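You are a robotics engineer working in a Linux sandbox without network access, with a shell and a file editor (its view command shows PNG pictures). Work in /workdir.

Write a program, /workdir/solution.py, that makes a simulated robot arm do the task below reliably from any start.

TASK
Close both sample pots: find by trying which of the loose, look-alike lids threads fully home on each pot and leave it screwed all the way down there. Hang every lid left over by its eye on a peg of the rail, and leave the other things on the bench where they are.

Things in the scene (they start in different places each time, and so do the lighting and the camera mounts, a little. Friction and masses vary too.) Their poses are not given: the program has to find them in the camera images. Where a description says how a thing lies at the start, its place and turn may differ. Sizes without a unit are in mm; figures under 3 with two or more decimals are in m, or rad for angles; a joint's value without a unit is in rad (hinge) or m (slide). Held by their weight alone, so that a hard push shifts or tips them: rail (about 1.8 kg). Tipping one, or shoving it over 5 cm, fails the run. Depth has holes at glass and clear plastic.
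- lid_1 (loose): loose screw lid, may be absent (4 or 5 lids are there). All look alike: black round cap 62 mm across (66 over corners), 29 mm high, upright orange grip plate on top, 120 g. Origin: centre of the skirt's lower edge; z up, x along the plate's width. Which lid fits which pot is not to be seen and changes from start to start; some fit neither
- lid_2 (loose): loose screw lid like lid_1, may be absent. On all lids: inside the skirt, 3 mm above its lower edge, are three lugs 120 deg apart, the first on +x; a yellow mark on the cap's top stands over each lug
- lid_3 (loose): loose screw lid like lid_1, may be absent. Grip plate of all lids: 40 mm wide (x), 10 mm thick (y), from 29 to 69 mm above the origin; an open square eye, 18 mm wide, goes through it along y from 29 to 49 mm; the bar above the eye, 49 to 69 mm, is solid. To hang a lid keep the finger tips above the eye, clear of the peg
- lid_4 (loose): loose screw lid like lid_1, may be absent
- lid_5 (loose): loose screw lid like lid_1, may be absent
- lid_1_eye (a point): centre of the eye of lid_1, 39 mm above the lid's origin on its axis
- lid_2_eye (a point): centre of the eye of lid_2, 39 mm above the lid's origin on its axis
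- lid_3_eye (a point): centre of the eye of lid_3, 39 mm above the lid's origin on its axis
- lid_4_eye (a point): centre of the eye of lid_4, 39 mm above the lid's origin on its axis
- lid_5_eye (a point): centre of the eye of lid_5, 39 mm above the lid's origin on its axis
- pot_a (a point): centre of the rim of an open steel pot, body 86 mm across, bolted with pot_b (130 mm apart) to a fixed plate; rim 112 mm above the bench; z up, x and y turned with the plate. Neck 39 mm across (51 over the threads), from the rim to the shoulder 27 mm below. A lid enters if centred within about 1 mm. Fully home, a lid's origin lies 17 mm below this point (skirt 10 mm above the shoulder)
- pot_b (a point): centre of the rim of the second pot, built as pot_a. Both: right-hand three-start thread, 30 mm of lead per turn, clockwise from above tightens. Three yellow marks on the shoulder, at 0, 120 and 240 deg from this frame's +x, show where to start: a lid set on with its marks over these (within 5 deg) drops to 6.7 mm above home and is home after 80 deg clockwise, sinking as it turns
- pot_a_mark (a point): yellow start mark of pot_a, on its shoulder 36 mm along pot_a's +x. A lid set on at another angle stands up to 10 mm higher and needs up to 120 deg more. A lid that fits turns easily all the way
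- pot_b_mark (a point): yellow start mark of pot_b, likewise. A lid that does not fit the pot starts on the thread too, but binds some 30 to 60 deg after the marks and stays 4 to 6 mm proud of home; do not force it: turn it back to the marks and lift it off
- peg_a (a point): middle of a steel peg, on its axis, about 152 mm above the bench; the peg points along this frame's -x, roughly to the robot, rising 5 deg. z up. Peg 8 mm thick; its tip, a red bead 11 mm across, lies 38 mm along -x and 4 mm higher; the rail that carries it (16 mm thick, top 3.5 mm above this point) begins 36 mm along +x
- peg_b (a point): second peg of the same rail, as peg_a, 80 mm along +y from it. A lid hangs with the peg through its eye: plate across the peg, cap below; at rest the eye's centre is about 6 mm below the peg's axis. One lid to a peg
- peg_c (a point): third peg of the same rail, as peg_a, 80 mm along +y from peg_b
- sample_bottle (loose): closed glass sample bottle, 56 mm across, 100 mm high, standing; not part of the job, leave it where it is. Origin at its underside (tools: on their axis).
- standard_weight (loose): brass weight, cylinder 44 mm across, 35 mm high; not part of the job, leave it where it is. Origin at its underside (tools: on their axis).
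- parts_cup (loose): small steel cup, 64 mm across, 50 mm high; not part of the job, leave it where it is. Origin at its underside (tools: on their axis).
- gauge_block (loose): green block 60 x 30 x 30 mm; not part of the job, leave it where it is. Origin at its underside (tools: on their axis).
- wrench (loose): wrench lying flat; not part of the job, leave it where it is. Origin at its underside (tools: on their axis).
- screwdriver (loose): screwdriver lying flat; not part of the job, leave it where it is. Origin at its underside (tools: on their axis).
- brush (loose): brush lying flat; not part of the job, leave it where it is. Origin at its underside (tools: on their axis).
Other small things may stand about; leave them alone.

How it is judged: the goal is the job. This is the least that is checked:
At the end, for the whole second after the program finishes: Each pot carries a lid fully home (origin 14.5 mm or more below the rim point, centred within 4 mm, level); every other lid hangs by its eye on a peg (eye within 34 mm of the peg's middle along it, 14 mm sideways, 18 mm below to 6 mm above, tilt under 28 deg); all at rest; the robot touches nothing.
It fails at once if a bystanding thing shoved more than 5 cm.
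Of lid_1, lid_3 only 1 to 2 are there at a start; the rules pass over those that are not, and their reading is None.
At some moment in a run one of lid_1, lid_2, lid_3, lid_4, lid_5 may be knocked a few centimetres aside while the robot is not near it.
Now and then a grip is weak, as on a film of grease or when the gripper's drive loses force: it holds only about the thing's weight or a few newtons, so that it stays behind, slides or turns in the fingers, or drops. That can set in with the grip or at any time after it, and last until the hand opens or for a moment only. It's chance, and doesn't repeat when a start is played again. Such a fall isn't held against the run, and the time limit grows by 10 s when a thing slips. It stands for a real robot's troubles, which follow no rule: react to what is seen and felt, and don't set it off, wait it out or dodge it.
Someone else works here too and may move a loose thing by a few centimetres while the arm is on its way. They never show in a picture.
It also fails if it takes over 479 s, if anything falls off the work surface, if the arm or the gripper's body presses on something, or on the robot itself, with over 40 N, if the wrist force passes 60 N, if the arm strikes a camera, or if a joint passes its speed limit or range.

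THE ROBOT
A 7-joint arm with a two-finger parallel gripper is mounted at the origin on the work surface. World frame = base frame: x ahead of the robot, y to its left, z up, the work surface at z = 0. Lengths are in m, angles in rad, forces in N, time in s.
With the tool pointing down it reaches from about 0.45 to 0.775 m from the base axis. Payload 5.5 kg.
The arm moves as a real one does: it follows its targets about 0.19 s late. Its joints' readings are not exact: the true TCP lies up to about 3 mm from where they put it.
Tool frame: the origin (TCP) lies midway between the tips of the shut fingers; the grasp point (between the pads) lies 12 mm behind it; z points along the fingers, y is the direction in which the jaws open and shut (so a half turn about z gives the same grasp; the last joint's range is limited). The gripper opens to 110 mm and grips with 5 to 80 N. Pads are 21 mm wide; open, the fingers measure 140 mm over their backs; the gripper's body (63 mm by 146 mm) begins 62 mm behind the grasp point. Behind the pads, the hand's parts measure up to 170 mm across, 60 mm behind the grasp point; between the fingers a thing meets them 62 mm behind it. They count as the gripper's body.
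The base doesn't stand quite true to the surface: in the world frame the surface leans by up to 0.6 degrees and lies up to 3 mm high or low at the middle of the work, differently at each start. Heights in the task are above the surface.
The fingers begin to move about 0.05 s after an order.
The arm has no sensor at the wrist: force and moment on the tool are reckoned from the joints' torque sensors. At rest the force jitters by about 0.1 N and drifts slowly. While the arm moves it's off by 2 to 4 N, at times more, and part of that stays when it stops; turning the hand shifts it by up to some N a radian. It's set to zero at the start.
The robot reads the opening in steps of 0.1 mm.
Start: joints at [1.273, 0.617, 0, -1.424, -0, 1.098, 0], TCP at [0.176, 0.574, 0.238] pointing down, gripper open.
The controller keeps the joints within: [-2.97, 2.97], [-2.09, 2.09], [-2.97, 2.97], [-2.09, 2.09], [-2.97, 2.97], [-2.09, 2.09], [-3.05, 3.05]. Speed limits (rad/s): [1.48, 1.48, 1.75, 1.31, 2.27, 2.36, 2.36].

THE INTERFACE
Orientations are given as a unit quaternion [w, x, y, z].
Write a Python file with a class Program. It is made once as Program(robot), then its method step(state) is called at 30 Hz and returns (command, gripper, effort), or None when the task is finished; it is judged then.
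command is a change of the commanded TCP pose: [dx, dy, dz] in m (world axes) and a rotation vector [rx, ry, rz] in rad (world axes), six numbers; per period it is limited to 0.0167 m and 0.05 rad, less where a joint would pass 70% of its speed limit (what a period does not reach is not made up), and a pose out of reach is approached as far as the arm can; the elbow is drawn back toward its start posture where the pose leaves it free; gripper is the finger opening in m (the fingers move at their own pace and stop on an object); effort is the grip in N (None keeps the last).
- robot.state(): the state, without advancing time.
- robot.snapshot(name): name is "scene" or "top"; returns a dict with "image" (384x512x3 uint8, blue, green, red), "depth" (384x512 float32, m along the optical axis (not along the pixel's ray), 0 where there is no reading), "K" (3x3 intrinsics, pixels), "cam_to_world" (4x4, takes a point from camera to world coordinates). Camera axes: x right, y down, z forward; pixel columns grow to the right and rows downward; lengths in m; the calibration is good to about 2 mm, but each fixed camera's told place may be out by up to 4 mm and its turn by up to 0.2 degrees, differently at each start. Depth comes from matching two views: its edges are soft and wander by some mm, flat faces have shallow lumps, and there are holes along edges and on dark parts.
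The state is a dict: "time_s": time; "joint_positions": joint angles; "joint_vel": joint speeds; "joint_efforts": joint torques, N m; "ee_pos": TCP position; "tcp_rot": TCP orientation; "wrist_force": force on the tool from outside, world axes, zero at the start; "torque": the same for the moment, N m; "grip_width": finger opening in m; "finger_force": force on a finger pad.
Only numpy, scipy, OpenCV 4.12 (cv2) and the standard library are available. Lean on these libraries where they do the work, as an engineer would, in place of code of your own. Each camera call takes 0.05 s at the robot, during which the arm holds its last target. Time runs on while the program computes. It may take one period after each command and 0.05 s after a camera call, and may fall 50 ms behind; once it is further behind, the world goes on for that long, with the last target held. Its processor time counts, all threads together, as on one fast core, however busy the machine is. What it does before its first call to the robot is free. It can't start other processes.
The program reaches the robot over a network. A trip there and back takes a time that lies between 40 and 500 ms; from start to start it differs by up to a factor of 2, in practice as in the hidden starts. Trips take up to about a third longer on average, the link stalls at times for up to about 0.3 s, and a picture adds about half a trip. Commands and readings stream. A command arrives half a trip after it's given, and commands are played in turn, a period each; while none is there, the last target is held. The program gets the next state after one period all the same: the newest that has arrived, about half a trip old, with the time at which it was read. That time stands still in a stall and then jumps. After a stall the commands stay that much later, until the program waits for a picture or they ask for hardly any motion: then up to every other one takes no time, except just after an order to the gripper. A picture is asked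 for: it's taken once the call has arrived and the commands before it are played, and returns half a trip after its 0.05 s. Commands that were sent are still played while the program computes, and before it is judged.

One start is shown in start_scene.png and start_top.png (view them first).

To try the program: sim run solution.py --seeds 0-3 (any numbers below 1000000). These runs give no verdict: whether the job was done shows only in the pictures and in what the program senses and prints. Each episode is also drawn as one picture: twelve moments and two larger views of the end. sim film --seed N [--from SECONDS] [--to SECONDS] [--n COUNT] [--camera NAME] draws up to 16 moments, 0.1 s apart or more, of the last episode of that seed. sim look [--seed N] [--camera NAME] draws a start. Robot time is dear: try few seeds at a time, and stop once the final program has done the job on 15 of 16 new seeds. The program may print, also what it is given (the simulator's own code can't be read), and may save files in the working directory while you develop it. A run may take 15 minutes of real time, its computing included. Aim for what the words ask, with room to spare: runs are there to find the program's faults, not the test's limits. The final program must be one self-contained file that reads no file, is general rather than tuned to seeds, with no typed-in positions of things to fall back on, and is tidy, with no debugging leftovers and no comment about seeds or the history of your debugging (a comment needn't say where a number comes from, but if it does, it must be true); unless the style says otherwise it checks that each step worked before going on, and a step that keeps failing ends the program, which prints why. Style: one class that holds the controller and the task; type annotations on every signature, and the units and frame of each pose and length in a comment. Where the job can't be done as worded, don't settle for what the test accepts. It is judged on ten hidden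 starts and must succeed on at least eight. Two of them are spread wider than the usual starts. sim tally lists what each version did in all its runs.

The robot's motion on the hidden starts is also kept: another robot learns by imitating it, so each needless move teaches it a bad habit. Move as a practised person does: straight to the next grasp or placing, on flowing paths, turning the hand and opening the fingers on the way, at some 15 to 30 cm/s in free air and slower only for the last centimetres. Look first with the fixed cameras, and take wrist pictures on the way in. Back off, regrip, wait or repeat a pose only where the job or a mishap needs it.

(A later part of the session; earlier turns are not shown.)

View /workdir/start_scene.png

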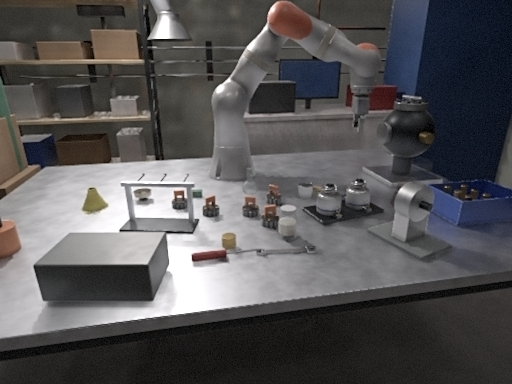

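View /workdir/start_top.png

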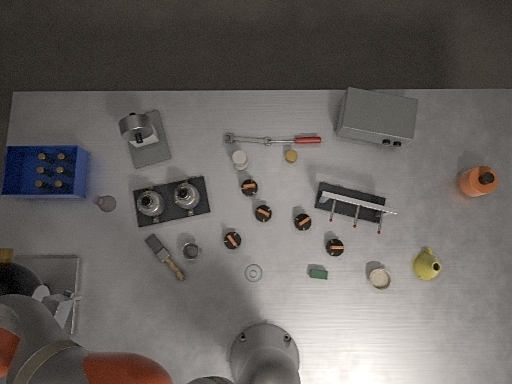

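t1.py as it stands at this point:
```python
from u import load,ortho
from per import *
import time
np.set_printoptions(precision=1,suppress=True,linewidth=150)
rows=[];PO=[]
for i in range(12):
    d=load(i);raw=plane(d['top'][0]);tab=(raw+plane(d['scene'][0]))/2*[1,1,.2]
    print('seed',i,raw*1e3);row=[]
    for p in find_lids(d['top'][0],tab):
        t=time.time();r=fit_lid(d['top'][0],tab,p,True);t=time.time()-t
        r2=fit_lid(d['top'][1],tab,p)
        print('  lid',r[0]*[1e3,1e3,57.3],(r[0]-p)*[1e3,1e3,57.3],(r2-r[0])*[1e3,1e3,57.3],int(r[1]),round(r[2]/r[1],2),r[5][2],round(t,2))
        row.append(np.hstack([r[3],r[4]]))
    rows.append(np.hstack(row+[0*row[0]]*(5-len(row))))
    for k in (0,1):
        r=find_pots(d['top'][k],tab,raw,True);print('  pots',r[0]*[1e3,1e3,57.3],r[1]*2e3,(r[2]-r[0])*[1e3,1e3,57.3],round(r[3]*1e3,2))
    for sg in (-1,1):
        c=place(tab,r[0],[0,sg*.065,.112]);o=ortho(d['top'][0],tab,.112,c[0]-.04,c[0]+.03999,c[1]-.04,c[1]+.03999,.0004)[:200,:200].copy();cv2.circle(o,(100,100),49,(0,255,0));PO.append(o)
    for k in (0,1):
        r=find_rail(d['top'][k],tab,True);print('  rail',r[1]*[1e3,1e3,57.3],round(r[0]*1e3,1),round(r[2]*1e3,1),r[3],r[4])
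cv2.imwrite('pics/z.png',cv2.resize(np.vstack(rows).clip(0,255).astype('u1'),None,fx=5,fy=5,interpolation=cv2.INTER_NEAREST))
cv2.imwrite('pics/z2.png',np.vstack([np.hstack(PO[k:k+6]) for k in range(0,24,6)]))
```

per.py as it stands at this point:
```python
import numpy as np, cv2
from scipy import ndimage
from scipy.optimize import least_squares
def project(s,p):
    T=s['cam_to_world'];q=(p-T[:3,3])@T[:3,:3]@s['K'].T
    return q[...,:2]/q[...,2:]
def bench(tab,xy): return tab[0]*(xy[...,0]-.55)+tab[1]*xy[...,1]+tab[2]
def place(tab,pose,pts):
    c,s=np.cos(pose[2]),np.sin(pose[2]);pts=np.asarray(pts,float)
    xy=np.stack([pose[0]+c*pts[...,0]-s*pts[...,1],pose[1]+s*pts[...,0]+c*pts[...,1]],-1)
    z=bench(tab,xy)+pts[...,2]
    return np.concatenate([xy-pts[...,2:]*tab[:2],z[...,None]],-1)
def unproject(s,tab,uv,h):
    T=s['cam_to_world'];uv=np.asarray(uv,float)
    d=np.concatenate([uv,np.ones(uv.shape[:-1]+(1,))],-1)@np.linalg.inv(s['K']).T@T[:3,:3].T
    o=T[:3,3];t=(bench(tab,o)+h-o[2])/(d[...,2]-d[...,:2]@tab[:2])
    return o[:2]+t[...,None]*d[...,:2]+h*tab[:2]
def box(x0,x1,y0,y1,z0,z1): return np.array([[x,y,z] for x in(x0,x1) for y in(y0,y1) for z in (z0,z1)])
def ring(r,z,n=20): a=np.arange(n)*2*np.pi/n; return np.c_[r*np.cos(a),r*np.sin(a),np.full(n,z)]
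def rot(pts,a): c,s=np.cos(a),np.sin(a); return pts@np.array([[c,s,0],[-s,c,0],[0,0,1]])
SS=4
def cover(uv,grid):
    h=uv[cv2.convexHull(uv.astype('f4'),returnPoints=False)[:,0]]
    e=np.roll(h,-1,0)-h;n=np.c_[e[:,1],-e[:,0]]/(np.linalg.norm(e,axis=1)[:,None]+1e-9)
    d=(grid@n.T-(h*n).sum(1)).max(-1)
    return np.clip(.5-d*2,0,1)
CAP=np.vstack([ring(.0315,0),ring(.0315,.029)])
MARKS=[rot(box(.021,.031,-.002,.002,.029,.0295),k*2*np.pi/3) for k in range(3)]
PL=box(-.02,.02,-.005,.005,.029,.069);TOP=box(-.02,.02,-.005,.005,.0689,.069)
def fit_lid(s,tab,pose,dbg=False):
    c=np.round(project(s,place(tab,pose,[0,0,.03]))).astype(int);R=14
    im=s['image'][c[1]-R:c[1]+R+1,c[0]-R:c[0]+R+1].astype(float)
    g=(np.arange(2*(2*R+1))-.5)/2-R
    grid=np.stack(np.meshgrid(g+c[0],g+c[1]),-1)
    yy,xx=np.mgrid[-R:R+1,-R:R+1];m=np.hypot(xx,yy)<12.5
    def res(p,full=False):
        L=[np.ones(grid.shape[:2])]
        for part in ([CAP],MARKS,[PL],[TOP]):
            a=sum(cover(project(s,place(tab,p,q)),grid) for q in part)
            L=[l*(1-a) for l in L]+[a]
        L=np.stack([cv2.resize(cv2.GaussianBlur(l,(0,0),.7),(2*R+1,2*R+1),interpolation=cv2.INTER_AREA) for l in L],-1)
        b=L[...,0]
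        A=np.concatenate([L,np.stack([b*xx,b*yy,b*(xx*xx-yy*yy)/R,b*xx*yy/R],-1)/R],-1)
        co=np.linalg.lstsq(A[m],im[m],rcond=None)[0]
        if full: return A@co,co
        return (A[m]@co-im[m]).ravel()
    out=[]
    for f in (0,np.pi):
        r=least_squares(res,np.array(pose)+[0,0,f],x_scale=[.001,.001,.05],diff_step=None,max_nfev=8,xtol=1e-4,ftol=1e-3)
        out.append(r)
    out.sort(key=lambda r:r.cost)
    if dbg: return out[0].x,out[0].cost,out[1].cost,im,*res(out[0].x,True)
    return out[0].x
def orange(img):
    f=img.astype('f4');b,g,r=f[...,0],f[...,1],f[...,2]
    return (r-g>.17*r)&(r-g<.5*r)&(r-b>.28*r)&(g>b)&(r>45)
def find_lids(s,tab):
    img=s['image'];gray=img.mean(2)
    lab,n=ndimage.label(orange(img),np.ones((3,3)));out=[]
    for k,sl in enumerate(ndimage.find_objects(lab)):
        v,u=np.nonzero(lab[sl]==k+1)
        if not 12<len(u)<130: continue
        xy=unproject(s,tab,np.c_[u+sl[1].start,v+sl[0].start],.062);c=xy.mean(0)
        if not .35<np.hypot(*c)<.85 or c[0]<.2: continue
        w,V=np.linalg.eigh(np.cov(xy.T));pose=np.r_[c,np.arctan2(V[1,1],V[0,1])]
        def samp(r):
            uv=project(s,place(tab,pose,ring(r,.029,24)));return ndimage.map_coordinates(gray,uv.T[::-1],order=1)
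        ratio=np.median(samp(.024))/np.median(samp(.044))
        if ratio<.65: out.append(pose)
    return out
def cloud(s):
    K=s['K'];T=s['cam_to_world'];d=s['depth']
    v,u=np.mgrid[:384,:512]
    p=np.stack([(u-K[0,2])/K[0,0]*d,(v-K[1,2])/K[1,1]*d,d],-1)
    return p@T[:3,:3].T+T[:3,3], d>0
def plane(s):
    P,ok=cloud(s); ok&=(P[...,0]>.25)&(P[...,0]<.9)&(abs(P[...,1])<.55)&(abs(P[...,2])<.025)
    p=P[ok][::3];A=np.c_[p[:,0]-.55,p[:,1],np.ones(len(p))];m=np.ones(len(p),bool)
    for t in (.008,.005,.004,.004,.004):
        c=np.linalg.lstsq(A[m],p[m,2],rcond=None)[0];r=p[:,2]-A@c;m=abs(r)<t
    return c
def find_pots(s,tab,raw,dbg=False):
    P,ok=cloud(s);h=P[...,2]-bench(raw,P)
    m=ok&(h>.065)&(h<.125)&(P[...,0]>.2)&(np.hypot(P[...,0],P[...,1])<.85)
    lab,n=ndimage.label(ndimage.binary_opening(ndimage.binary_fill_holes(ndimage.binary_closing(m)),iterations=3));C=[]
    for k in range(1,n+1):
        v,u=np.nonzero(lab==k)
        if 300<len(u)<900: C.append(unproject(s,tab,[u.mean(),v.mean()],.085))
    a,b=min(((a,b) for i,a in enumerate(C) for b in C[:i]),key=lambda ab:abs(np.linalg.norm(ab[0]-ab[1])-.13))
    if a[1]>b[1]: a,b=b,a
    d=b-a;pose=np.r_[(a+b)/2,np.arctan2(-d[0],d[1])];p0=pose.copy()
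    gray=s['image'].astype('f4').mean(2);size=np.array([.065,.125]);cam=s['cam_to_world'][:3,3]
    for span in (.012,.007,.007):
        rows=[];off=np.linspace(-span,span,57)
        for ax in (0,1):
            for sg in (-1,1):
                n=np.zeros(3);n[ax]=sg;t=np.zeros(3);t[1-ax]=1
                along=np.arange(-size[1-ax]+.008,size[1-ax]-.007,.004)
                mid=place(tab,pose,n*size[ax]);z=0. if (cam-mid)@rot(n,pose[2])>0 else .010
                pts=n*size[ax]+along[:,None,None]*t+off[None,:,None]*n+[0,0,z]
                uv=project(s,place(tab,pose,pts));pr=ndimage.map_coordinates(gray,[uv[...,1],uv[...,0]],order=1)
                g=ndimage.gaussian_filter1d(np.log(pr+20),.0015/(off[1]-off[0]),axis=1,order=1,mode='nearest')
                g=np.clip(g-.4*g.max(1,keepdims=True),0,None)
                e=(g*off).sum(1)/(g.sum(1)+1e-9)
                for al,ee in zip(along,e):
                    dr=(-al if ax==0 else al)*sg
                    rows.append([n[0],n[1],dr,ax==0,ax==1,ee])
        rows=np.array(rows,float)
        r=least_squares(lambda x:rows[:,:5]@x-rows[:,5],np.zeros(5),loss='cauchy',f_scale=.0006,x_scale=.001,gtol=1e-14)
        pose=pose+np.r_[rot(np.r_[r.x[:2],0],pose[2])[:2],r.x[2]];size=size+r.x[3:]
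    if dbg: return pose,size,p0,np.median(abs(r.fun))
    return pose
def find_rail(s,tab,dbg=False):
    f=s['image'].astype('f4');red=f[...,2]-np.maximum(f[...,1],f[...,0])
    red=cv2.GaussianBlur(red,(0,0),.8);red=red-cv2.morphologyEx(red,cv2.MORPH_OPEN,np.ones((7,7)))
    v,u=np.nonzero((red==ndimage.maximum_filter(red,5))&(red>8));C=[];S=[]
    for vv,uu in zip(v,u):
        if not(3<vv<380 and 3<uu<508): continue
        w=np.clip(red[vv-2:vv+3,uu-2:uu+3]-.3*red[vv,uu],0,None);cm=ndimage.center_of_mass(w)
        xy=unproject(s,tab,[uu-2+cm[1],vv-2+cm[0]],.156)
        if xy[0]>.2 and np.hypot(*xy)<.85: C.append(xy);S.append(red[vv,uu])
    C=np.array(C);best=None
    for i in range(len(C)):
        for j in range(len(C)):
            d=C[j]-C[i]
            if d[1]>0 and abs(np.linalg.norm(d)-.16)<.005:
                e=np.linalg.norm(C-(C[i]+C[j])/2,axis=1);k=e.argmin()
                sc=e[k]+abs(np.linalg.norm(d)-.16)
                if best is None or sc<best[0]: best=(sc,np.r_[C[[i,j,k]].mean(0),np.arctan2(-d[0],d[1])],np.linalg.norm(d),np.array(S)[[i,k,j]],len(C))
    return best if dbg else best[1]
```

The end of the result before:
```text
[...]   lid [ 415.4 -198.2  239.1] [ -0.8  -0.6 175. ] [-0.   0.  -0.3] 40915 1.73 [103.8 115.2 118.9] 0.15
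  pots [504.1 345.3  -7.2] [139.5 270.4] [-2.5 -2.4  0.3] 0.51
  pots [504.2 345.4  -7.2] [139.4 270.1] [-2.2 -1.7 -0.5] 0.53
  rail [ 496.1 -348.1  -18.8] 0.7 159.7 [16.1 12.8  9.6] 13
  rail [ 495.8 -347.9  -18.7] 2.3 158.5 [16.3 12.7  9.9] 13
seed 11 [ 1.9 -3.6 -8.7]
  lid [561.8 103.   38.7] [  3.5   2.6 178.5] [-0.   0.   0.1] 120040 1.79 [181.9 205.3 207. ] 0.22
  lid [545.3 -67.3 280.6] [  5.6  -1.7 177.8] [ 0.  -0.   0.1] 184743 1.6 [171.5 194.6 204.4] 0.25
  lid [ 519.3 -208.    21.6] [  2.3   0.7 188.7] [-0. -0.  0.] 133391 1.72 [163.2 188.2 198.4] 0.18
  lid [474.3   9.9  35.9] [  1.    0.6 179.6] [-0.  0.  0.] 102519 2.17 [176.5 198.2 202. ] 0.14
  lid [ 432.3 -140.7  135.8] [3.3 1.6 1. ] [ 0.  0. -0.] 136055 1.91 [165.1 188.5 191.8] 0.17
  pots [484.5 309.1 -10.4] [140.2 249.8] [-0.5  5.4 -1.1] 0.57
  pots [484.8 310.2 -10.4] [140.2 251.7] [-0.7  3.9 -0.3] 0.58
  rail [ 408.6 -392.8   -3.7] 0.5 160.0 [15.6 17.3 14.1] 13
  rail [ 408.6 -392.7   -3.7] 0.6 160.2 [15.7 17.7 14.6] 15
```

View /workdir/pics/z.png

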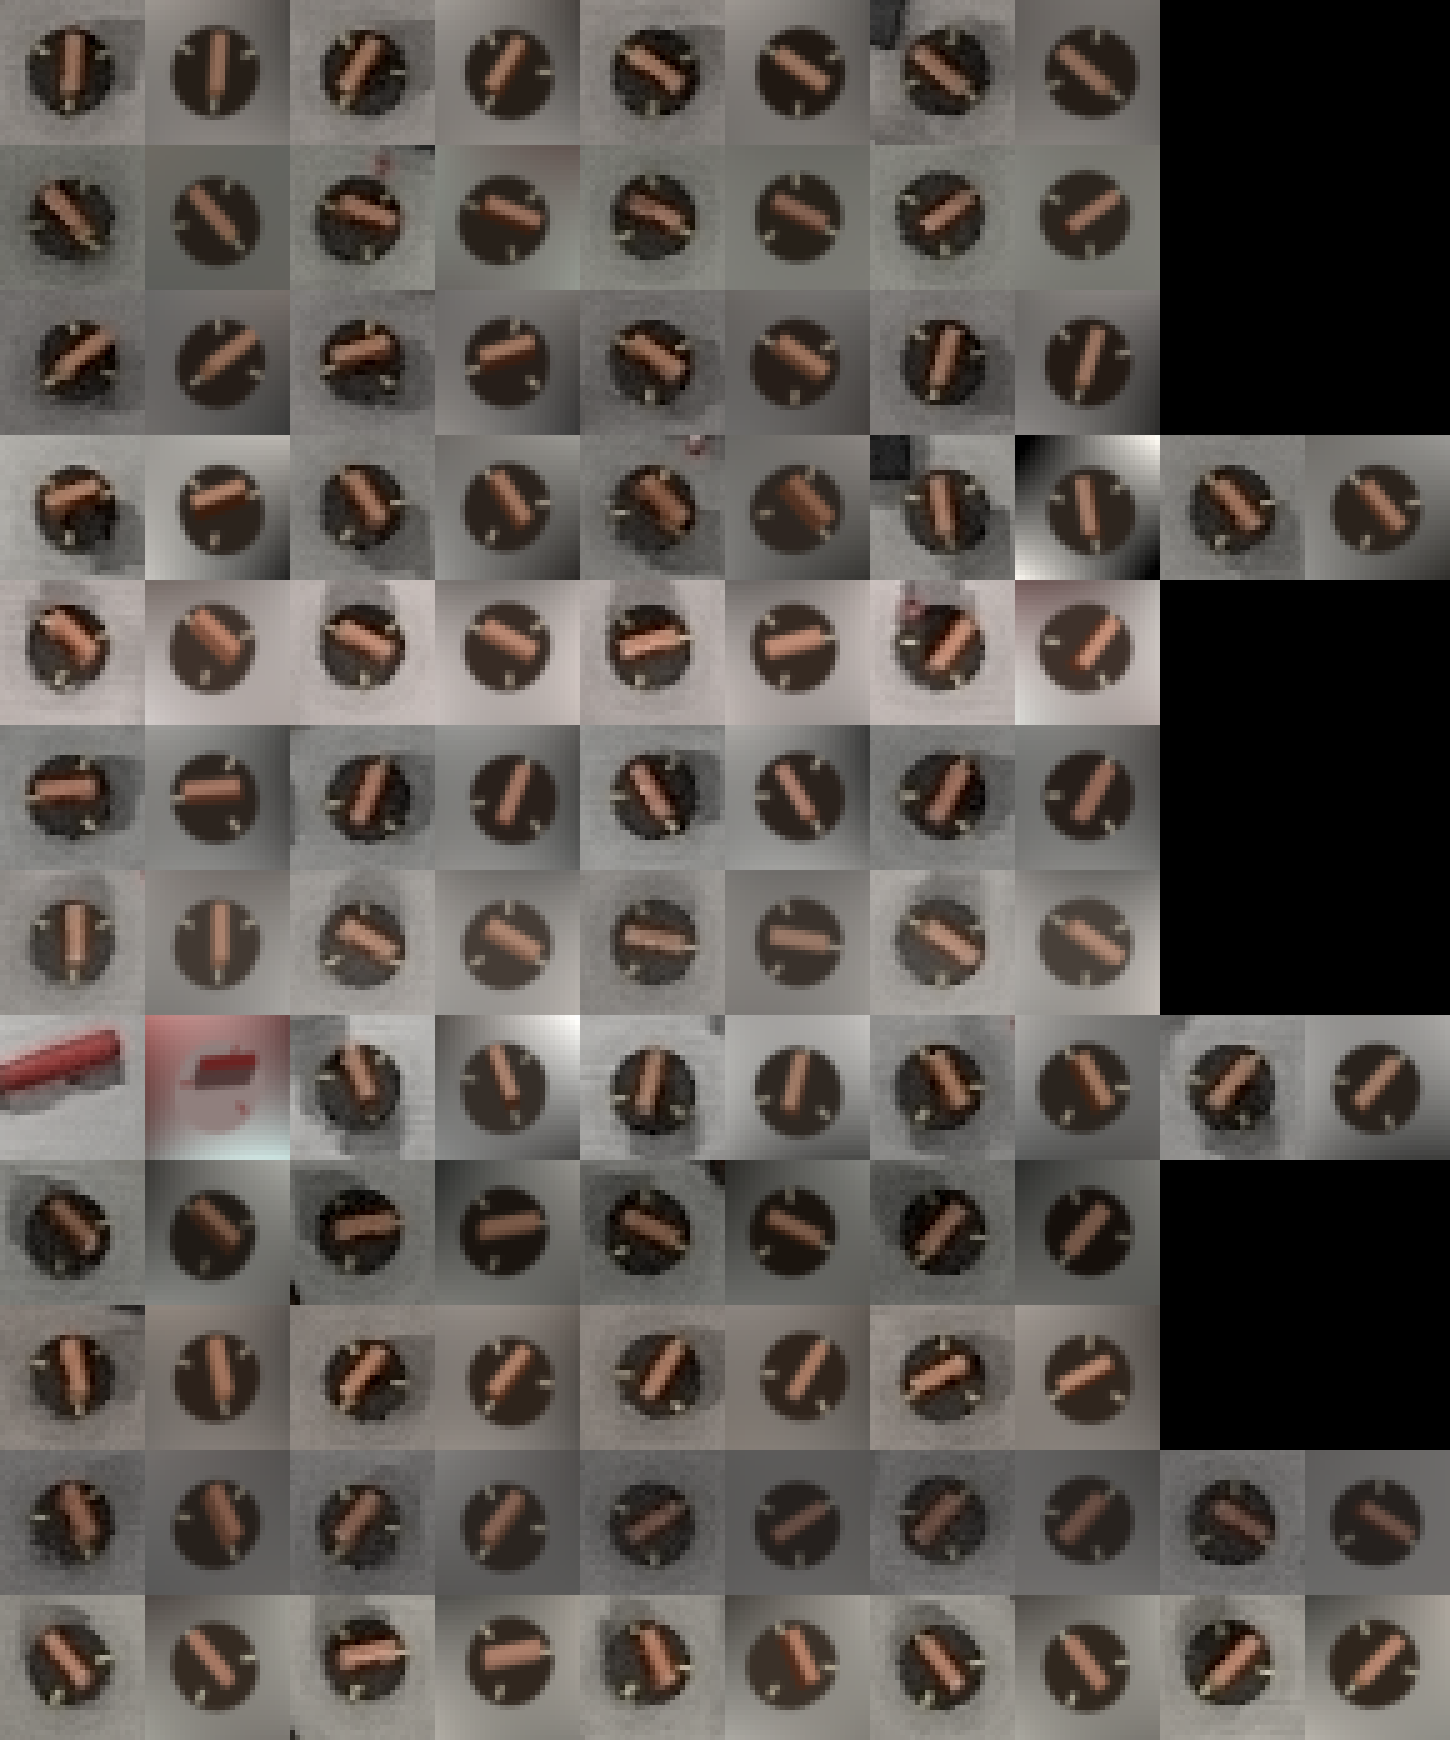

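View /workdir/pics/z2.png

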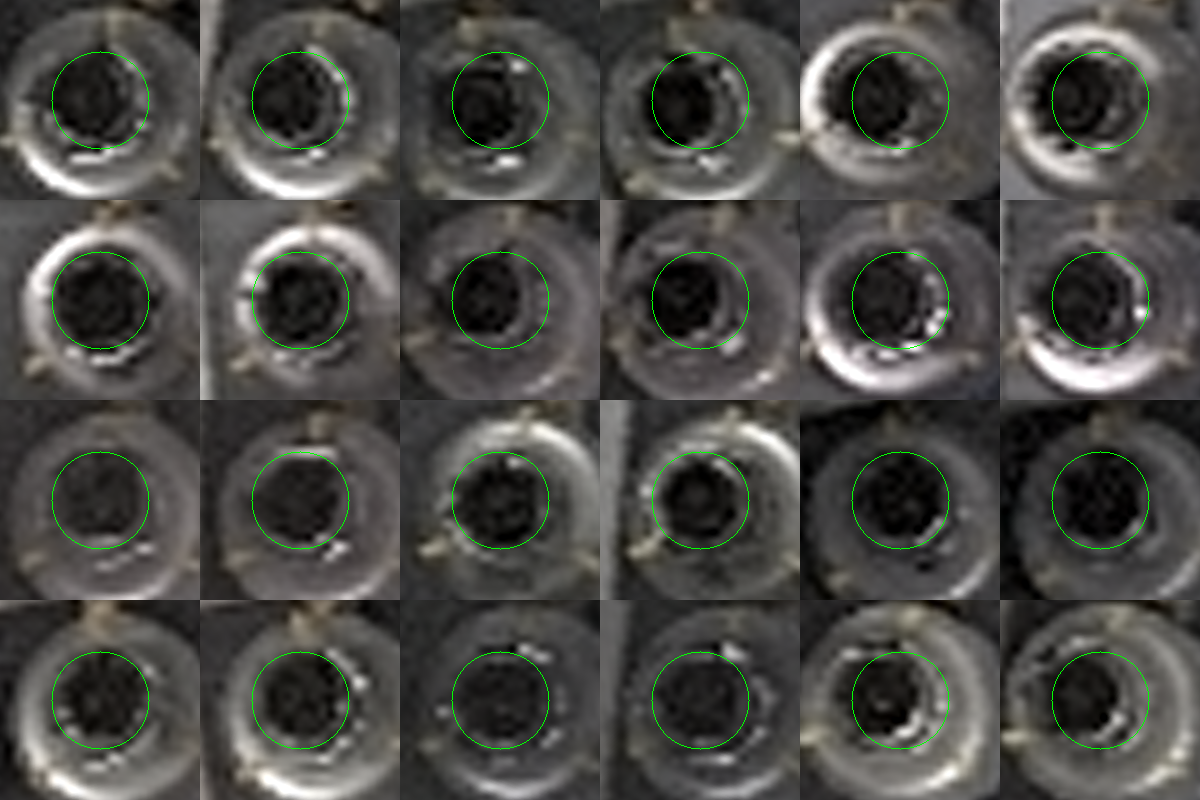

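```bash
cd /workdir; sed -i 's/size=np.array(\[.065,.125\])/size=np.array([.0695,.1345])/; s/for span in (.012,.007,.007)/for span in (.010,.007,.006)/' per.py; python3 t1.py | grep pots | sed -n '1~2p'
cat > base.py <<'E'
import numpy as np,pickle
from scipy.spatial.transform import Rotation as Ro
import per
DT=1/30
def R(p): return Ro.from_euler('z',p[3])*Ro.from_euler('y',np.pi+p[4])
class Base:
    def __init__(s,robot):
        s.r=robot;s.log=[];s.pics=[];s.g=.11;s.e=40;s.gen=None;s.tag=''
    def step(s,st):
        s.st=st
        if s.gen is None:
            q=st['joint_positions'];s.cmd=np.r_[st['ee_pos'],q[0]-q[6],0];s.R=Ro.from_quat(st['tcp_rot'],scalar_first=True);s.gen=s.run()
        try: t=next(s.gen)
        except StopIteration:
            pickle.dump((s.log,s.pics),open('data/exp.pkl','wb'));return None
        d=np.r_[t[:3]-s.cmd[:3],(R(t)*s.R.inv()).as_rotvec()];s.cmd=np.array(t);s.R=R(t)
        s.log.append((s.tag,s.cmd.copy(),st));return d,s.g,s.e
    def go(s,t,v=.15,w=.8):
        a=s.cmd.copy();t=np.array(t,float);n=int(1.57*max(np.linalg.norm((t-a)[:3])/v,abs(t-a)[3:].max()/w,.2)/DT)+1
        for i in range(1,n+1): yield a+(t-a)*(.5-.5*np.cos(np.pi*i/n))
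    def wait(s,T):
        for i in range(int(T/DT)): yield s.cmd.copy()
    def snap(s):
        s.pics.append((s.tag,s.r.snapshot('top'),s.r.snapshot('scene'),s.r.state()))
E
cat > e1.py <<'E'
import sys;sys.path.insert(0,'/workdir')
from base import *
class Program(Base):
    def run(s):
        s.snap();_,top,sc,_=s.pics[0];raw=per.plane(top);tab=(raw+per.plane(sc))/2*[1,1,.2]
        L=[per.fit_lid(top,tab,p) for p in per.find_lids(top,tab)];l=L[1];pots=per.find_pots(top,tab,raw)
        pot=per.place(tab,pots,[0,-.065,.112]);print(l,pot,pots)
        psi=(l[2]+np.pi/2)%np.pi-np.pi/2;z=per.bench(tab,l)+.053
        s.g=.05;s.tag='fly'
        yield from s.go([.5,.3,.24,psi,0]);yield from s.go([l[0],l[1],.1,psi,0]);yield from s.wait(.5);s.snap()
        s.tag='down';yield from s.go([l[0],l[1],z,psi,0],.05);yield from s.wait(.5)
        s.tag='close';s.g=0;yield from s.wait(1.5);s.snap()
        s.tag='lift';yield from s.go([l[0],l[1],.2,psi,0]);yield from s.wait(.5);s.snap()
        d=(pots[2]-l[2]+np.pi/3)%(2*np.pi/3)-np.pi/3;psi+=d
        if psi<.2: psi+=2*np.pi/3
        s.tag='carry';yield from s.go([pot[0],pot[1],pot[2]+.053+.02,psi,0]);yield from s.wait(.7);s.snap()
        s.tag='near';yield from s.go([pot[0],pot[1],pot[2]+.053+.006,psi,0],.05);yield from s.wait(1)
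        f0=s.st['wrist_force'].copy();s.tag='touch'
        while s.st['wrist_force'][2]-f0[2]<8 and s.cmd[2]>pot[2]+.053-.02: yield s.cmd-[0,0,.004*DT,0,0]
        s.tag='hold';yield from s.wait(2);s.snap()
        c=s.cmd.copy();s.tag='spiral';th=0;z0=s.st['ee_pos'][2]
        while th<8*np.pi:
            r=.0015*th/2/np.pi;th+=.005*DT/max(r,.001)
            yield c+[r*np.cos(th),r*np.sin(th),0,0,0]
            if s.st['ee_pos'][2]<z0-.0008 or np.linalg.norm(s.st['wrist_force']-f0)>30:break
        s.tag='hold2';yield from s.wait(1.5);s.snap()
E
time sim run e1.py --seeds 0-0
cat > show.py <<'E'
import pickle,sys,numpy as np
from scipy.spatial.transform import Rotation as Ro
log,pics=pickle.load(open(sys.argv[1],'rb'))[:2];n=int(sys.argv[2]);tags=sys.argv[3].split(',') if len(sys.argv)>3 else None
t0,t1=(float(sys.argv[4]),float(sys.argv[5])) if len(sys.argv)>4 else (0,1e9)
f=lambda a,p=1,w=6:' '.join(f'{x:{w}.{p}f}' for x in a)
for i,(tag,c,st) in enumerate(log):
    if i%n or (tags and tags!=['all'] and tag not in tags) or not t0<st['time_s']<t1: continue
    M=Ro.from_quat(st['tcp_rot'],scalar_first=True).as_matrix();psi=np.arctan2(-M[1,0],-M[0,0])
    print(f"{tag[:7]:7}{st['time_s']:6.2f} c",f(c[:3]*1e3),f([c[3]*57.3]),'e',f((st['ee_pos']-c[:3])*1e3,2),f([((psi-c[3]+np.pi)%(2*np.pi)-np.pi)*57.3],1,5),'F',f(st['wrist_force'],1,5),'M',f(st['torque'],2,5),f"g {st['grip_width']*1e3:.1f} {st['finger_force']:.0f}")
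E
python3 show.py data/exp.pkl 6
```

```text
  pots [543.  327.2 -11.2] [139.2 268.3] [-4.2 -3.2 -0.1] 0.47
  pots [499.2 353.2  15.6] [139.7 270.2] [-2.7 -3.7 -0.6] 0.48
  pots [497.7 352.8  -9. ] [139.7 268.9] [-3.9 -4.9  0. ] 0.5
  pots [556.5 285.2   5.2] [138.6 268. ] [-3.2 -1.8 -0.3] 0.45
  pots [502.8 380.2  -9.3] [139.2 268.6] [-3.  -5.2  1.5] 0.42
  pots [464.3 361.3  -3.5] [138.5 267.5] [-2.4 -3.1  0.1] 0.52
  pots [586.1 228.2  -0.7] [138.4 268.8] [-4.8 -2.1  0. ] 0.37
  pots [516.8 339.6  -4.9] [138.7 268.3] [-3.9 -2.6  0.6] 0.49
  pots [638.6 209.8  10.9] [138.5 268.2] [-4.4 -1.3 -1.3] 0.5
  pots [577.9 264.4  10.7] [138.8 268.3] [-3.4 -2.5 -0.6] 0.41
  pots [504.1 345.3  -7.2] [139.4 270.3] [-2.5 -2.5  0.3] 0.47
  pots [486.3 318.9 -10.4] [140.1 269.5] [-2.2 -4.4 -1.1] 0.46
seed 0: ran (36.24 s, 0.42 s of it while the program computed)
  peaks (forces smoothed over 0.04 s; joint_speed as a share of its limit): {'wrist_N': 46.3, 'joint_speed': 0.23}
  printed:
    [0.54826765 0.07831368 2.59229203] [0.53064885 0.26256979 0.11624735] [ 0.5429972   0.32721004 -0.1952024 ]
seed 0 drawn, picture: /workdir/pics/film_14_0.png
1 run
fly      1.50 c  178.2  571.8  237.5   72.2 e  -2.17   1.83  -0.03   0.7 F  -0.0  -0.0  -0.0 M  0.01  0.00 -0.01 g 110.5 0
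fly      1.71 c  183.5  567.3  237.6   70.5 e  -7.47   6.28  -0.06   2.4 F   0.0  -0.1  -0.0 M -0.02 -0.01 -0.01 g 109.0 0
fly      1.92 c  191.9  560.3  237.6   67.8 e -15.29  12.89  -0.12   4.9 F   0.1   0.3  -0.2 M  0.05 -0.03  0.01 g 53.2 0
fly      2.12 c  203.1  550.8  237.7   64.2 e -23.68  19.98  -0.20   7.6 F  -0.6   1.1  -1.0 M  0.22  0.11  0.03 g 50.1 0
fly      2.32 c  217.0  539.1  237.8   59.7 e -31.71  26.78  -0.25  10.2 F  -1.2   1.7  -1.0 M  0.30  0.22  0.03 g 50.1 0
fly      2.52 c  233.3  525.3  238.0   54.5 e -39.13  33.07  -0.32  12.6 F  -0.6   0.9  -1.6 M  0.18  0.13  0.02 g 50.1 0
fly      2.72 c  251.6  509.8  238.1   48.6 e -45.75  38.71  -0.36  14.8 F  -0.2   1.0  -1.7 M  0.19  0.09  0.03 g 50.1 0
fly      2.92 c  271.7  492.8  238.2   42.1 e -51.47  43.60  -0.40  16.6 F   0.6   0.6  -0.9 M  0.12 -0.08  0.04 g 50.1 0
fly      3.11 c  293.1  474.8  238.4   35.2 e -56.92  48.24  -0.45  18.4 F   2.2   0.8  -1.5 M  0.16 -0.32  0.10 g 50.1 0
fly      3.32 c  315.3  456.0  238.6   28.1 e -59.77  50.70  -0.47  19.3 F   1.0  -0.1  -0.3 M  0.01 -0.17  0.04 g 50.1 0
fly      3.52 c  338.0  436.8  238.8   20.7 e -62.19  52.78  -0.48  20.1 F   0.4   0.4  -0.3 M  0.08 -0.07  0.03 g 50.1 0
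fly      3.72 c  360.7  417.6  238.9   13.4 e -63.36  53.86  -0.46  20.5 F   1.8  -0.9  -1.6 M -0.08 -0.30  0.08 g 50.1 0
fly      3.91 c  383.0  398.8  239.1    6.2 e -64.26  54.59  -0.50  20.8 F   2.5  -1.7  -0.8 M -0.26 -0.41  0.10 g 50.1 0
fly      4.11 c  404.4  380.8  239.3   -0.7 e -62.97  53.51  -0.49  20.4 F   2.8  -1.6  -0.5 M -0.24 -0.47  0.12 g 50.1 0
fly      4.32 c  424.4  363.8  239.4   -7.1 e -59.50  50.57  -0.47  19.2 F   3.6  -2.6  -1.8 M -0.35 -0.61  0.18 g 50.1 0
fly      4.51 c  442.8  348.3  239.6  -13.0 e -56.71  48.20  -0.45  18.3 F   3.6  -4.2  -0.5 M -0.70 -0.61  0.21 g 50.1 0
fly      4.72 c  459.1  334.6  239.7  -18.3 e -51.01  43.36  -0.40  16.5 F   3.3  -4.3   0.0 M -0.72 -0.57  0.21 g 50.1 0
fly      4.92 c  473.0  322.8  239.8  -22.8 e -45.21  38.42  -0.35  14.6 F   3.7  -4.9  -1.0 M -0.80 -0.63  0.25 g 50.1 0
fly      5.10 c  484.2  313.4  239.9  -26.4 e -39.92  33.91  -0.30  12.9 F   3.0  -5.9  -0.7 M -0.96 -0.52  0.26 g 50.1 0
fly      5.29 c  492.5  306.3  239.9  -29.1 e -32.89  27.94  -0.26  10.6 F   3.2  -6.7  -0.2 M -1.11 -0.55  0.30 g 50.1 0
fly      5.51 c  497.8  301.8  240.0  -30.8 e -23.47  19.93  -0.18   7.6 F   3.5  -7.2  -1.0 M -1.17 -0.61  0.33 g 50.1 0
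fly      5.71 c  500.0  300.0  240.0  -31.5 e -14.81  12.57  -0.11   4.8 F   3.7  -7.9  -1.0 M -1.28 -0.64  0.38 g 50.1 0
fly      5.91 c  500.4  298.1  238.8  -31.5 e  -7.40   7.84   1.16   2.3 F   3.6  -7.4  -0.8 M -1.22 -0.62  0.37 g 50.1 0
fly      6.12 c  502.0  290.8  234.2  -31.5 e  -4.03  10.96   5.82   0.7 F   3.5  -6.9  -1.5 M -1.12 -0.63  0.35 g 50.1 0
fly      6.31 c  504.7  278.3  226.3  -31.5 e  -5.01  21.72  13.51   0.1 F   3.6  -6.8  -1.3 M -1.12 -0.66  0.36 g 50.1 0
fly      6.52 c  508.4  261.5  215.7  -31.5 e  -7.63  34.97  22.04   0.0 F   3.8  -6.6  -0.5 M -1.13 -0.69  0.36 g 50.1 0
fly      6.72 c  512.9  241.0  202.7  -31.5 e -10.24  47.13  29.74   0.0 F   3.8  -5.8  -0.4 M -1.00 -0.69  0.35 g 50.1 0
fly      6.90 c  517.9  217.8  188.1  -31.5 e -12.61  58.32  36.81   0.0 F   3.1  -5.8   0.3 M -1.02 -0.54  0.32 g 50.1 0
fly      7.12 c  523.2  193.3  172.6  -31.5 e -13.81  64.12  40.44   0.0 F   2.7  -5.9   0.0 M -1.04 -0.47  0.31 g 50.1 0
fly      7.31 c  528.6  168.5  157.0  -31.5 e -14.79  68.90  43.46   0.0 F   4.0  -7.1  -0.7 M -1.20 -0.71  0.39 g 50.1 0
fly      7.51 c  533.8  144.8  142.0  -31.5 e -14.87  69.41  43.77   0.0 F   4.6  -6.8  -0.5 M -1.17 -0.81  0.40 g 50.1 0
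fly      7.70 c  538.5  123.3  128.4  -31.5 e -14.42  67.46  42.56   0.0 F   4.8  -6.2  -0.8 M -1.03 -0.86  0.38 g 50.1 0
fly      7.92 c  542.4  105.1  116.9  -31.5 e -12.62  59.15  37.31  -0.0 F   5.0  -6.3  -0.3 M -1.08 -0.87  0.39 g 50.1 0
fly      8.12 c  545.5   91.2  108.1  -31.5 e -10.64  49.89  31.49  -0.0 F   4.5  -6.7  -0.0 M -1.14 -0.76  0.38 g 50.1 0
fly      8.30 c  547.4   82.1  102.4  -31.5 e  -8.48  39.76  25.10  -0.0 F   3.3  -7.4   0.7 M -1.28 -0.51  0.36 g 50.1 0
fly      8.52 c  548.3   78.4  100.0  -31.5 e  -5.22  24.48  15.47  -0.0 F   3.7  -7.7   0.4 M -1.33 -0.61  0.39 g 50.1 0
fly      8.70 c  548.3   78.3  100.0  -31.5 e  -2.66  12.43   7.86  -0.0 F   3.3  -7.5   0.1 M -1.26 -0.53  0.36 g 50.1 0
fly      8.89 c  548.3   78.3  100.0  -31.5 e  -0.91   4.19   2.67  -0.0 F   3.5  -7.1  -0.1 M -1.16 -0.60  0.35 g 50.1 0
down    10.24 c  548.3   78.3   99.8  -31.5 e   0.00  -0.01   0.25  -0.0 F   3.0  -7.7   0.4 M -1.34 -0.49  0.37 g 50.1 0
down    10.45 c  548.3   78.3   96.2  -31.5 e   0.00  -0.02   3.85  -0.0 F   3.0  -7.7   0.4 M -1.33 -0.50  0.39 g 50.1 0
down    10.65 c  548.3   78.3   88.9  -31.5 e   0.01  -0.01  11.05   0.0 F   3.1  -7.7   0.4 M -1.35 -0.50  0.37 g 50.1 0
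down    10.85 c  548.3   78.3   79.5  -31.5 e   0.02  -0.02  19.27  -0.0 F   3.0  -7.8   1.1 M -1.35 -0.47  0.37 g 50.1 0
down    11.05 c  548.3   78.3   69.8  -31.5 e   0.04  -0.01  24.48   0.0 F   3.4  -8.1   0.7 M -1.41 -0.55  0.40 g 50.1 0
down    11.25 c  548.3   78.3   61.7  -31.5 e   0.02  -0.01  25.10   0.0 F   2.6  -8.5  -0.1 M -1.45 -0.44  0.40 g 50.1 0
down    11.46 c  548.3   78.3   56.7  -31.5 e   0.03  -0.01  20.80   0.0 F   2.8  -8.4  -0.5 M -1.40 -0.48  0.39 g 50.1 0
down    11.66 c  548.3   78.3   55.8  -31.5 e   0.01  -0.01  12.58  -0.0 F   2.9  -7.8  -0.0 M -1.33 -0.50  0.37 g 50.1 0
down    11.85 c  548.3   78.3   55.8  -31.5 e  -0.01  -0.01   5.43   0.0 F   3.7  -8.1  -0.5 M -1.37 -0.66  0.42 g 50.1 0
down    12.05 c  548.3   78.3   55.8  -31.5 e  -0.02  -0.01   1.22   0.0 F   4.1  -8.1  -0.8 M -1.36 -0.74  0.43 g 50.1 0
close   12.25 c  548.3   78.3   55.8  -31.5 e  -0.01  -0.01   0.17  -0.0 F   4.2  -7.9  -0.5 M -1.35 -0.73  0.42 g 50.1 0
close   12.44 c  548.3   78.3   55.8  -31.5 e  -0.00  -0.01   0.02   0.0 F   4.1  -7.8  -0.3 M -1.33 -0.72  0.41 g 50.1 0
close   12.66 c  548.3   78.3   55.8  -31.5 e  -0.01  -0.01  -0.00   0.0 F   1.9 -10.2   1.0 M -1.62 -0.45  0.43 g 12.4 0
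close   12.86 c  548.3   78.3   55.8  -31.5 e  -0.03  -0.02  -0.02   0.0 F   4.2  -8.0  -1.0 M -1.34 -0.74  0.42 g 9.7 40
close   13.05 c  548.3   78.3   55.8  -31.5 e  -0.01  -0.02  -0.02   0.0 F   4.2  -7.9  -1.0 M -1.34 -0.75  0.42 g 9.7 40
close   13.24 c  548.3   78.3   55.8  -31.5 e  -0.02  -0.01  -0.02   0.0 F   4.2  -8.0  -1.0 M -1.34 -0.74  0.42 g 9.7 40
close   13.44 c  548.3   78.3   55.8  -31.5 e  -0.01  -0.01  -0.02   0.0 F   4.1  -7.9  -1.1 M -1.34 -0.74  0.42 g 9.7 40
lift    14.77 c  548.3   78.3   56.4  -31.5 e  -0.01  -0.02  -0.69  -0.0 F   4.1  -8.0  -1.0 M -1.35 -0.72  0.42 g 9.7 40
lift    14.95 c  548.3   78.3   66.3  -31.5 e  -0.00  -0.02 -10.51   0.0 F   4.1  -8.0  -1.1 M -1.35 -0.74  0.41 g 9.7 40
lift    15.16 c  548.3   78.3   86.3  -31.5 e  -0.04  -0.01 -30.51  -0.0 F   4.0  -8.0  -1.7 M -1.36 -0.71  0.42 g 9.7 40
lift    15.36 c  548.3   78.3  113.2  -31.5 e  -0.10   0.00 -54.16   0.0 F   4.1  -8.2  -3.3 M -1.35 -0.76  0.44 g 9.7 40
lift    15.57 c  548.3   78.3  142.6  -31.5 e  -0.04  -0.01 -70.40   0.0 F   3.9  -8.9  -4.0 M -1.45 -0.74  0.44 g 9.7 40
lift    15.75 c  548.3   78.3  169.5  -31.5 e   0.05  -0.01 -77.64   0.0 F   5.1  -7.7  -3.3 M -1.25 -0.93  0.44 g 9.7 40
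lift    15.96 c  548.3   78.3  189.5  -31.5 e   0.17   0.03 -69.46  -0.0 F   3.8  -6.6  -2.4 M -1.09 -0.71  0.35 g 9.7 40
lift    16.17 c  548.3   78.3  199.3  -31.5 e   0.21   0.03 -50.53   0.0 F   3.6  -7.2  -2.8 M -1.15 -0.68  0.36 g 9.7 40
lift    16.36 c  548.3   78.3  200.0  -31.5 e   0.19   0.05 -27.25   0.0 F   2.4  -7.9  -1.4 M -1.34 -0.42  0.36 g 9.7 40
lift    16.56 c  548.3   78.3  200.0  -31.5 e   0.13   0.01  -9.42   0.0 F   4.2  -7.5  -2.1 M -1.23 -0.78  0.40 g 9.7 40
carry   16.77 c  548.3   78.4  200.0  -31.4 e   0.05  -0.06  -1.55  -0.0 F   3.5  -7.2  -2.9 M -1.15 -0.69  0.37 g 9.7 40
carry   18.06 c  548.0   81.5  199.8  -30.1 e   0.29  -3.23   0.15  -1.4 F   3.7  -7.7  -3.3 M -1.23 -0.72  0.39 g 9.7 40
carry   18.27 c  547.2   89.2  199.4  -26.7 e   1.02 -10.94   0.60  -4.8 F   3.7  -7.6  -3.2 M -1.23 -0.72  0.40 g 9.7 40
carry   18.45 c  546.1  101.1  198.7  -21.5 e   2.08 -22.03   1.25  -9.6 F   3.8  -8.3  -2.7 M -1.34 -0.72  0.41 g 9.7 40
carry   18.67 c  544.6  116.6  197.8  -14.8 e   3.12 -32.87   1.88 -14.3 F   3.7  -8.3  -2.3 M -1.35 -0.68  0.41 g 9.7 40
carry   18.85 c  542.9  134.8  196.7   -6.9 e   4.15 -43.46   2.48 -18.9 F   4.0  -8.7  -2.1 M -1.42 -0.73  0.42 g 9.7 40
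carry   19.06 c  541.0  154.8  195.5    1.9 e   4.83 -50.60   2.89 -22.0 F   5.5  -9.1  -2.1 M -1.47 -0.99  0.48 g 9.7 40
carry   19.25 c  539.0  175.7  194.3   11.0 e   5.42 -56.29   3.21 -24.5 F   4.9  -6.4  -1.5 M -1.06 -0.86  0.36 g 9.7 40
carry   19.46 c  537.0  196.2  193.1   19.9 e   5.58 -57.65   3.30 -25.1 F   4.6  -6.2  -1.9 M -1.01 -0.80  0.32 g 9.7 40
carry   19.66 c  535.2  215.5  192.0   28.3 e   5.50 -56.79   3.25 -24.7 F   4.4  -3.8  -0.6 M -0.68 -0.75  0.25 g 9.7 40
carry   19.86 c  533.5  232.4  191.0   35.7 e   5.16 -53.02   3.03 -23.1 F   3.9  -4.2  -1.5 M -0.70 -0.68  0.21 g 9.7 40
carry   20.06 c  532.2  246.2  190.2   41.7 e   4.52 -46.51   2.66 -20.3 F   3.9  -2.3  -1.0 M -0.40 -0.67  0.18 g 9.7 40
carry   20.26 c  531.3  256.0  189.6   46.0 e   3.66 -37.63   2.15 -16.4 F   3.3  -2.5  -2.1 M -0.40 -0.56  0.13 g 9.7 40
carry   20.46 c  530.7  261.5  189.3   48.4 e   2.60 -26.81   1.51 -11.7 F   3.5  -2.7  -2.1 M -0.43 -0.59  0.11 g 9.7 40
carry   20.67 c  530.6  262.6  189.2   48.8 e   1.40 -14.42   0.80  -6.3 F   3.7  -1.6  -2.3 M -0.23 -0.61  0.13 g 9.7 40
carry   20.87 c  530.6  262.6  189.2   48.8 e   0.53  -5.62   0.28  -2.4 F   2.4  -1.5  -1.1 M -0.27 -0.42  0.06 g 9.7 40
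carry   21.05 c  530.6  262.6  189.2   48.8 e   0.09  -1.37   0.02  -0.6 F   1.8  -1.1  -1.6 M -0.19 -0.29  0.04 g 9.7 40
carry   21.26 c  530.6  262.6  189.2   48.8 e  -0.02  -0.20  -0.04  -0.1 F   1.8  -1.3  -1.1 M -0.21 -0.31  0.04 g 9.7 40
near    22.57 c  530.6  262.6  185.3   48.8 e  -0.04  -0.02   3.92  -0.0 F   1.8  -0.9  -1.2 M -0.16 -0.30  0.05 g 9.7 40
near    22.77 c  530.6  262.6  176.8   48.8 e  -0.03  -0.01  12.43   0.0 F   1.8  -1.0  -1.2 M -0.15 -0.30  0.05 g 9.7 40
near    22.98 c  530.6  262.6  175.2   48.8 e  -0.01  -0.01  13.22   0.0 F   1.8  -1.1  -0.5 M -0.18 -0.31  0.04 g 9.7 40
near    23.18 c  530.6  262.6  175.2   48.8 e   0.01  -0.00   8.01  -0.0 F   1.6  -0.7  -0.8 M -0.14 -0.29  0.04 g 9.7 40
near    23.38 c  530.6  262.6  175.2   48.8 e  -0.06  -0.03   1.65   0.0 F   1.3  -0.3  -0.9 M -0.05 -0.22  0.05 g 9.7 40
near    23.57 c  530.6  262.6  175.2   48.8 e  -0.04  -0.03   0.21   0.0 F   1.4  -0.3  -0.5 M -0.06 -0.27  0.05 g 9.7 40
near    23.77 c  530.6  262.6  175.2   48.8 e  -0.02  -0.03  -0.01  -0.0 F   1.4  -0.4  -0.4 M -0.09 -0.25  0.03 g 9.7 40
touch   23.98 c  530.6  262.6  174.8   48.8 e  -0.03  -0.02   0.36   0.0 F   1.3  -0.4  -0.4 M -0.10 -0.25  0.05 g 9.7 40
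touch   24.17 c  530.6  262.6  174.0   48.8 e  -0.03  -0.02   1.16   0.0 F   1.4  -0.4  -0.5 M -0.09 -0.25  0.04 g 9.7 40
touch   24.37 c  530.6  262.6  173.2   48.8 e  -0.03  -0.02   1.92   0.0 F   1.4  -0.4  -0.4 M -0.09 -0.26  0.04 g 9.7 40
touch   24.58 c  530.6  262.6  172.4   48.8 e  -0.02  -0.02   2.18   0.0 F   1.3  -0.2  -0.4 M -0.06 -0.24  0.04 g 9.7 40
touch   24.77 c  530.6  262.6  171.6   48.8 e  -0.03  -0.02   2.27   0.0 F   0.9  -0.1  -0.4 M -0.04 -0.17  0.03 g 9.7 40
touch   24.98 c  530.6  262.6  170.8   48.8 e  -0.02  -0.02   2.21   0.0 F   1.0  -0.2  -0.4 M -0.05 -0.19  0.02 g 9.7 40
touch   25.18 c  530.6  262.6  170.0   48.8 e  -0.02  -0.01   2.25   0.0 F   1.0  -0.2  -0.6 M -0.04 -0.19  0.04 g 9.7 40
touch   25.38 c  530.6  262.6  169.2   48.8 e  -0.03  -0.02   2.24   0.0 F   1.1  -0.2  -0.6 M -0.05 -0.19  0.04 g 9.7 40
touch   25.58 c  530.6  262.6  168.4   48.8 e  -0.03  -0.02   2.21   0.0 F   1.2  -0.3  -0.5 M -0.06 -0.21  0.04 g 9.7 40
touch   25.77 c  530.6  262.6  167.6   48.8 e  -0.03  -0.02   2.25   0.0 F   1.0  -0.2  -0.0 M -0.09 -0.20  0.03 g 9.7 40
touch   25.96 c  530.6  262.6  166.8   48.8 e  -0.03  -0.02   2.31   0.0 F   1.1  -0.5   0.0 M -0.11 -0.23  0.04 g 9.7 40
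touch   26.18 c  530.6  262.6  166.0   48.8 e  -0.02  -0.02   2.25   0.0 F   1.2  -0.4   0.1 M -0.12 -0.24  0.04 g 9.7 40
touch   26.38 c  530.6  262.6  165.2   48.8 e  -0.03  -0.03   2.24   0.0 F   1.0  -0.6  -0.1 M -0.14 -0.20  0.03 g 9.7 40
touch   26.58 c  530.6  262.6  164.4   48.8 e  -0.02  -0.03   2.22  -0.0 F   0.8  -0.8  -0.0 M -0.17 -0.17  0.01 g 9.7 40
touch   26.77 c  530.6  262.6  163.6   48.8 e  -0.03  -0.02   2.25   0.0 F   0.9  -1.0  -0.2 M -0.21 -0.19  0.00 g 9.7 40
touch   26.92 c  530.6  262.6  162.8   48.8 e  -0.03  -0.02   2.48   0.0 F   0.8  -1.2  -0.3 M -0.22 -0.16  0.00 g 9.7 40
touch   27.18 c  530.6  262.6  162.0   48.8 e  -0.02   0.03   2.28   0.0 F   0.8  -0.2   0.6 M  0.02 -0.14  0.02 g 9.7 40
touch   27.38 c  530.6  262.6  161.2   48.8 e  -0.01   0.09   2.62   0.0 F   0.9   0.3   0.6 M  0.14 -0.14  0.03 g 9.7 40
touch   27.57 c  530.6  262.6  160.4   48.8 e  -0.03   0.14   2.92   0.0 F   0.7   0.9   0.5 M  0.27 -0.10  0.02 g 9.7 40
touch   27.78 c  530.6  262.6  159.6   48.8 e  -0.07   0.22   2.93   0.0 F  -0.1   1.9   0.8 M  0.53  0.10  0.01 g 9.7 40
touch   27.98 c  530.6  262.6  158.8   48.8 e  -0.13   0.25   2.91   0.0 F  -0.8   2.2   0.4 M  0.63  0.22 -0.01 g 9.7 40
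touch   28.18 c  530.6  262.6  158.0   48.8 e  -0.13   0.25   2.92   0.0 F  -0.6   2.3   0.3 M  0.64  0.23  0.00 g 9.7 40
touch   28.38 c  530.6  262.6  157.2   48.8 e  -0.13   0.26   2.91   0.0 F  -0.5   2.3   0.4 M  0.64  0.19  0.01 g 9.7 40
touch   28.42 c  530.6  262.6  156.4   48.8 e  -0.13   0.26   3.59   0.0 F  -0.6   2.4   0.5 M  0.65  0.20  0.01 g 9.7 40
touch   28.78 c  530.6  262.6  155.6   48.8 e  -0.11   0.27   2.94   0.0 F  -0.1   2.9   2.0 M  0.72  0.15  0.03 g 9.7 40
hold    28.98 c  530.6  262.6  155.0   48.8 e  -0.02   0.36   3.11   0.0 F  -0.6   3.2   7.7 M  0.67  0.37 -0.00 g 9.7 40
hold    29.18 c  530.6  262.6  155.0   48.8 e   0.13   0.43   2.67   0.0 F  -1.2   2.7  17.0 M  0.50  0.65 -0.02 g 9.7 40
hold    29.38 c  530.6  262.6  155.0   48.8 e   0.35   0.49   2.25   0.0 F  -1.3   1.4  28.5 M  0.22  0.80 -0.07 g 9.7 40
hold    29.58 c  530.6  262.6  155.0   48.8 e   0.69   0.56   1.89   0.0 F  -1.5   0.4  40.7 M  0.03  0.88 -0.07 g 9.9 40
hold    29.77 c  530.6  262.6  155.0   48.8 e   0.89   0.59   1.71   0.0 F  -1.6  -0.1  45.4 M -0.06  0.92 -0.09 g 9.9 40
hold    29.98 c  530.6  262.6  155.0   48.8 e   0.92   0.60   1.67  -0.0 F  -1.7  -0.2  46.4 M -0.09  0.97 -0.10 g 9.9 40
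hold    30.15 c  530.6  262.6  155.0   48.8 e   0.91   0.61   1.67   0.0 F  -1.8  -0.3  46.5 M -0.08  0.96 -0.11 g 9.9 40
hold    30.38 c  530.6  262.6  155.0   48.8 e   0.96   0.61   1.64   0.0 F  -1.1   0.0  45.2 M -0.01  0.78 -0.10 g 9.9 40
hold    30.58 c  530.6  262.6  155.0   48.8 e   0.95   0.61   1.64   0.0 F  -1.1  -0.0  45.3 M -0.02  0.78 -0.09 g 9.9 40
hold    30.77 c  530.6  262.6  155.0   48.8 e   0.95   0.63   1.65   0.0 F  -1.1  -0.0  45.3 M -0.00  0.78 -0.10 g 9.9 40
spiral  30.98 c  530.6  262.6  155.0   48.8 e   0.95   0.62   1.65   0.0 F  -1.2  -0.0  45.4 M -0.00  0.78 -0.08 g 9.9 40
hold2   32.31 c  530.6  262.6  155.0   48.8 e   0.96   0.60   1.65   0.0 F  -0.9  -0.2  45.4 M -0.06  0.75 -0.09 g 9.9 40
hold2   32.50 c  530.6  262.6  155.0   48.8 e   0.95   0.60   1.64   0.0 F  -1.0  -0.1  45.4 M -0.07  0.75 -0.09 g 9.9 40
hold2   32.71 c  530.6  262.6  155.0   48.8 e   0.97   0.59   1.65  -0.0 F  -1.0  -0.2  45.4 M -0.07  0.74 -0.08 g 9.9 40
hold2   32.89 c  530.6  262.6  155.0   48.8 e   0.96   0.60   1.65   0.0 F  -1.0  -0.2  45.5 M -0.08  0.75 -0.08 g 9.9 40
hold2   33.10 c  530.6  262.6  155.0   48.8 e   0.96   0.60   1.65   0.0 F  -1.0  -0.2  45.5 M -0.07  0.76 -0.10 g 9.9 40
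hold2   33.30 c  530.6  262.6  155.0   48.8 e   0.97   0.60   1.65   0.0 F  -1.0  -0.2  45.5 M -0.07  0.76 -0.09 g 9.9 40
hold2   33.51 c  530.6  262.6  155.0   48.8 e   0.96   0.59   1.65  -0.0 F  -1.0  -0.2  45.5 M -0.06  0.76 -0.10 g 9.9 40

real	1m19.426s
user	0m0.054s
sys	0m0.016s
```

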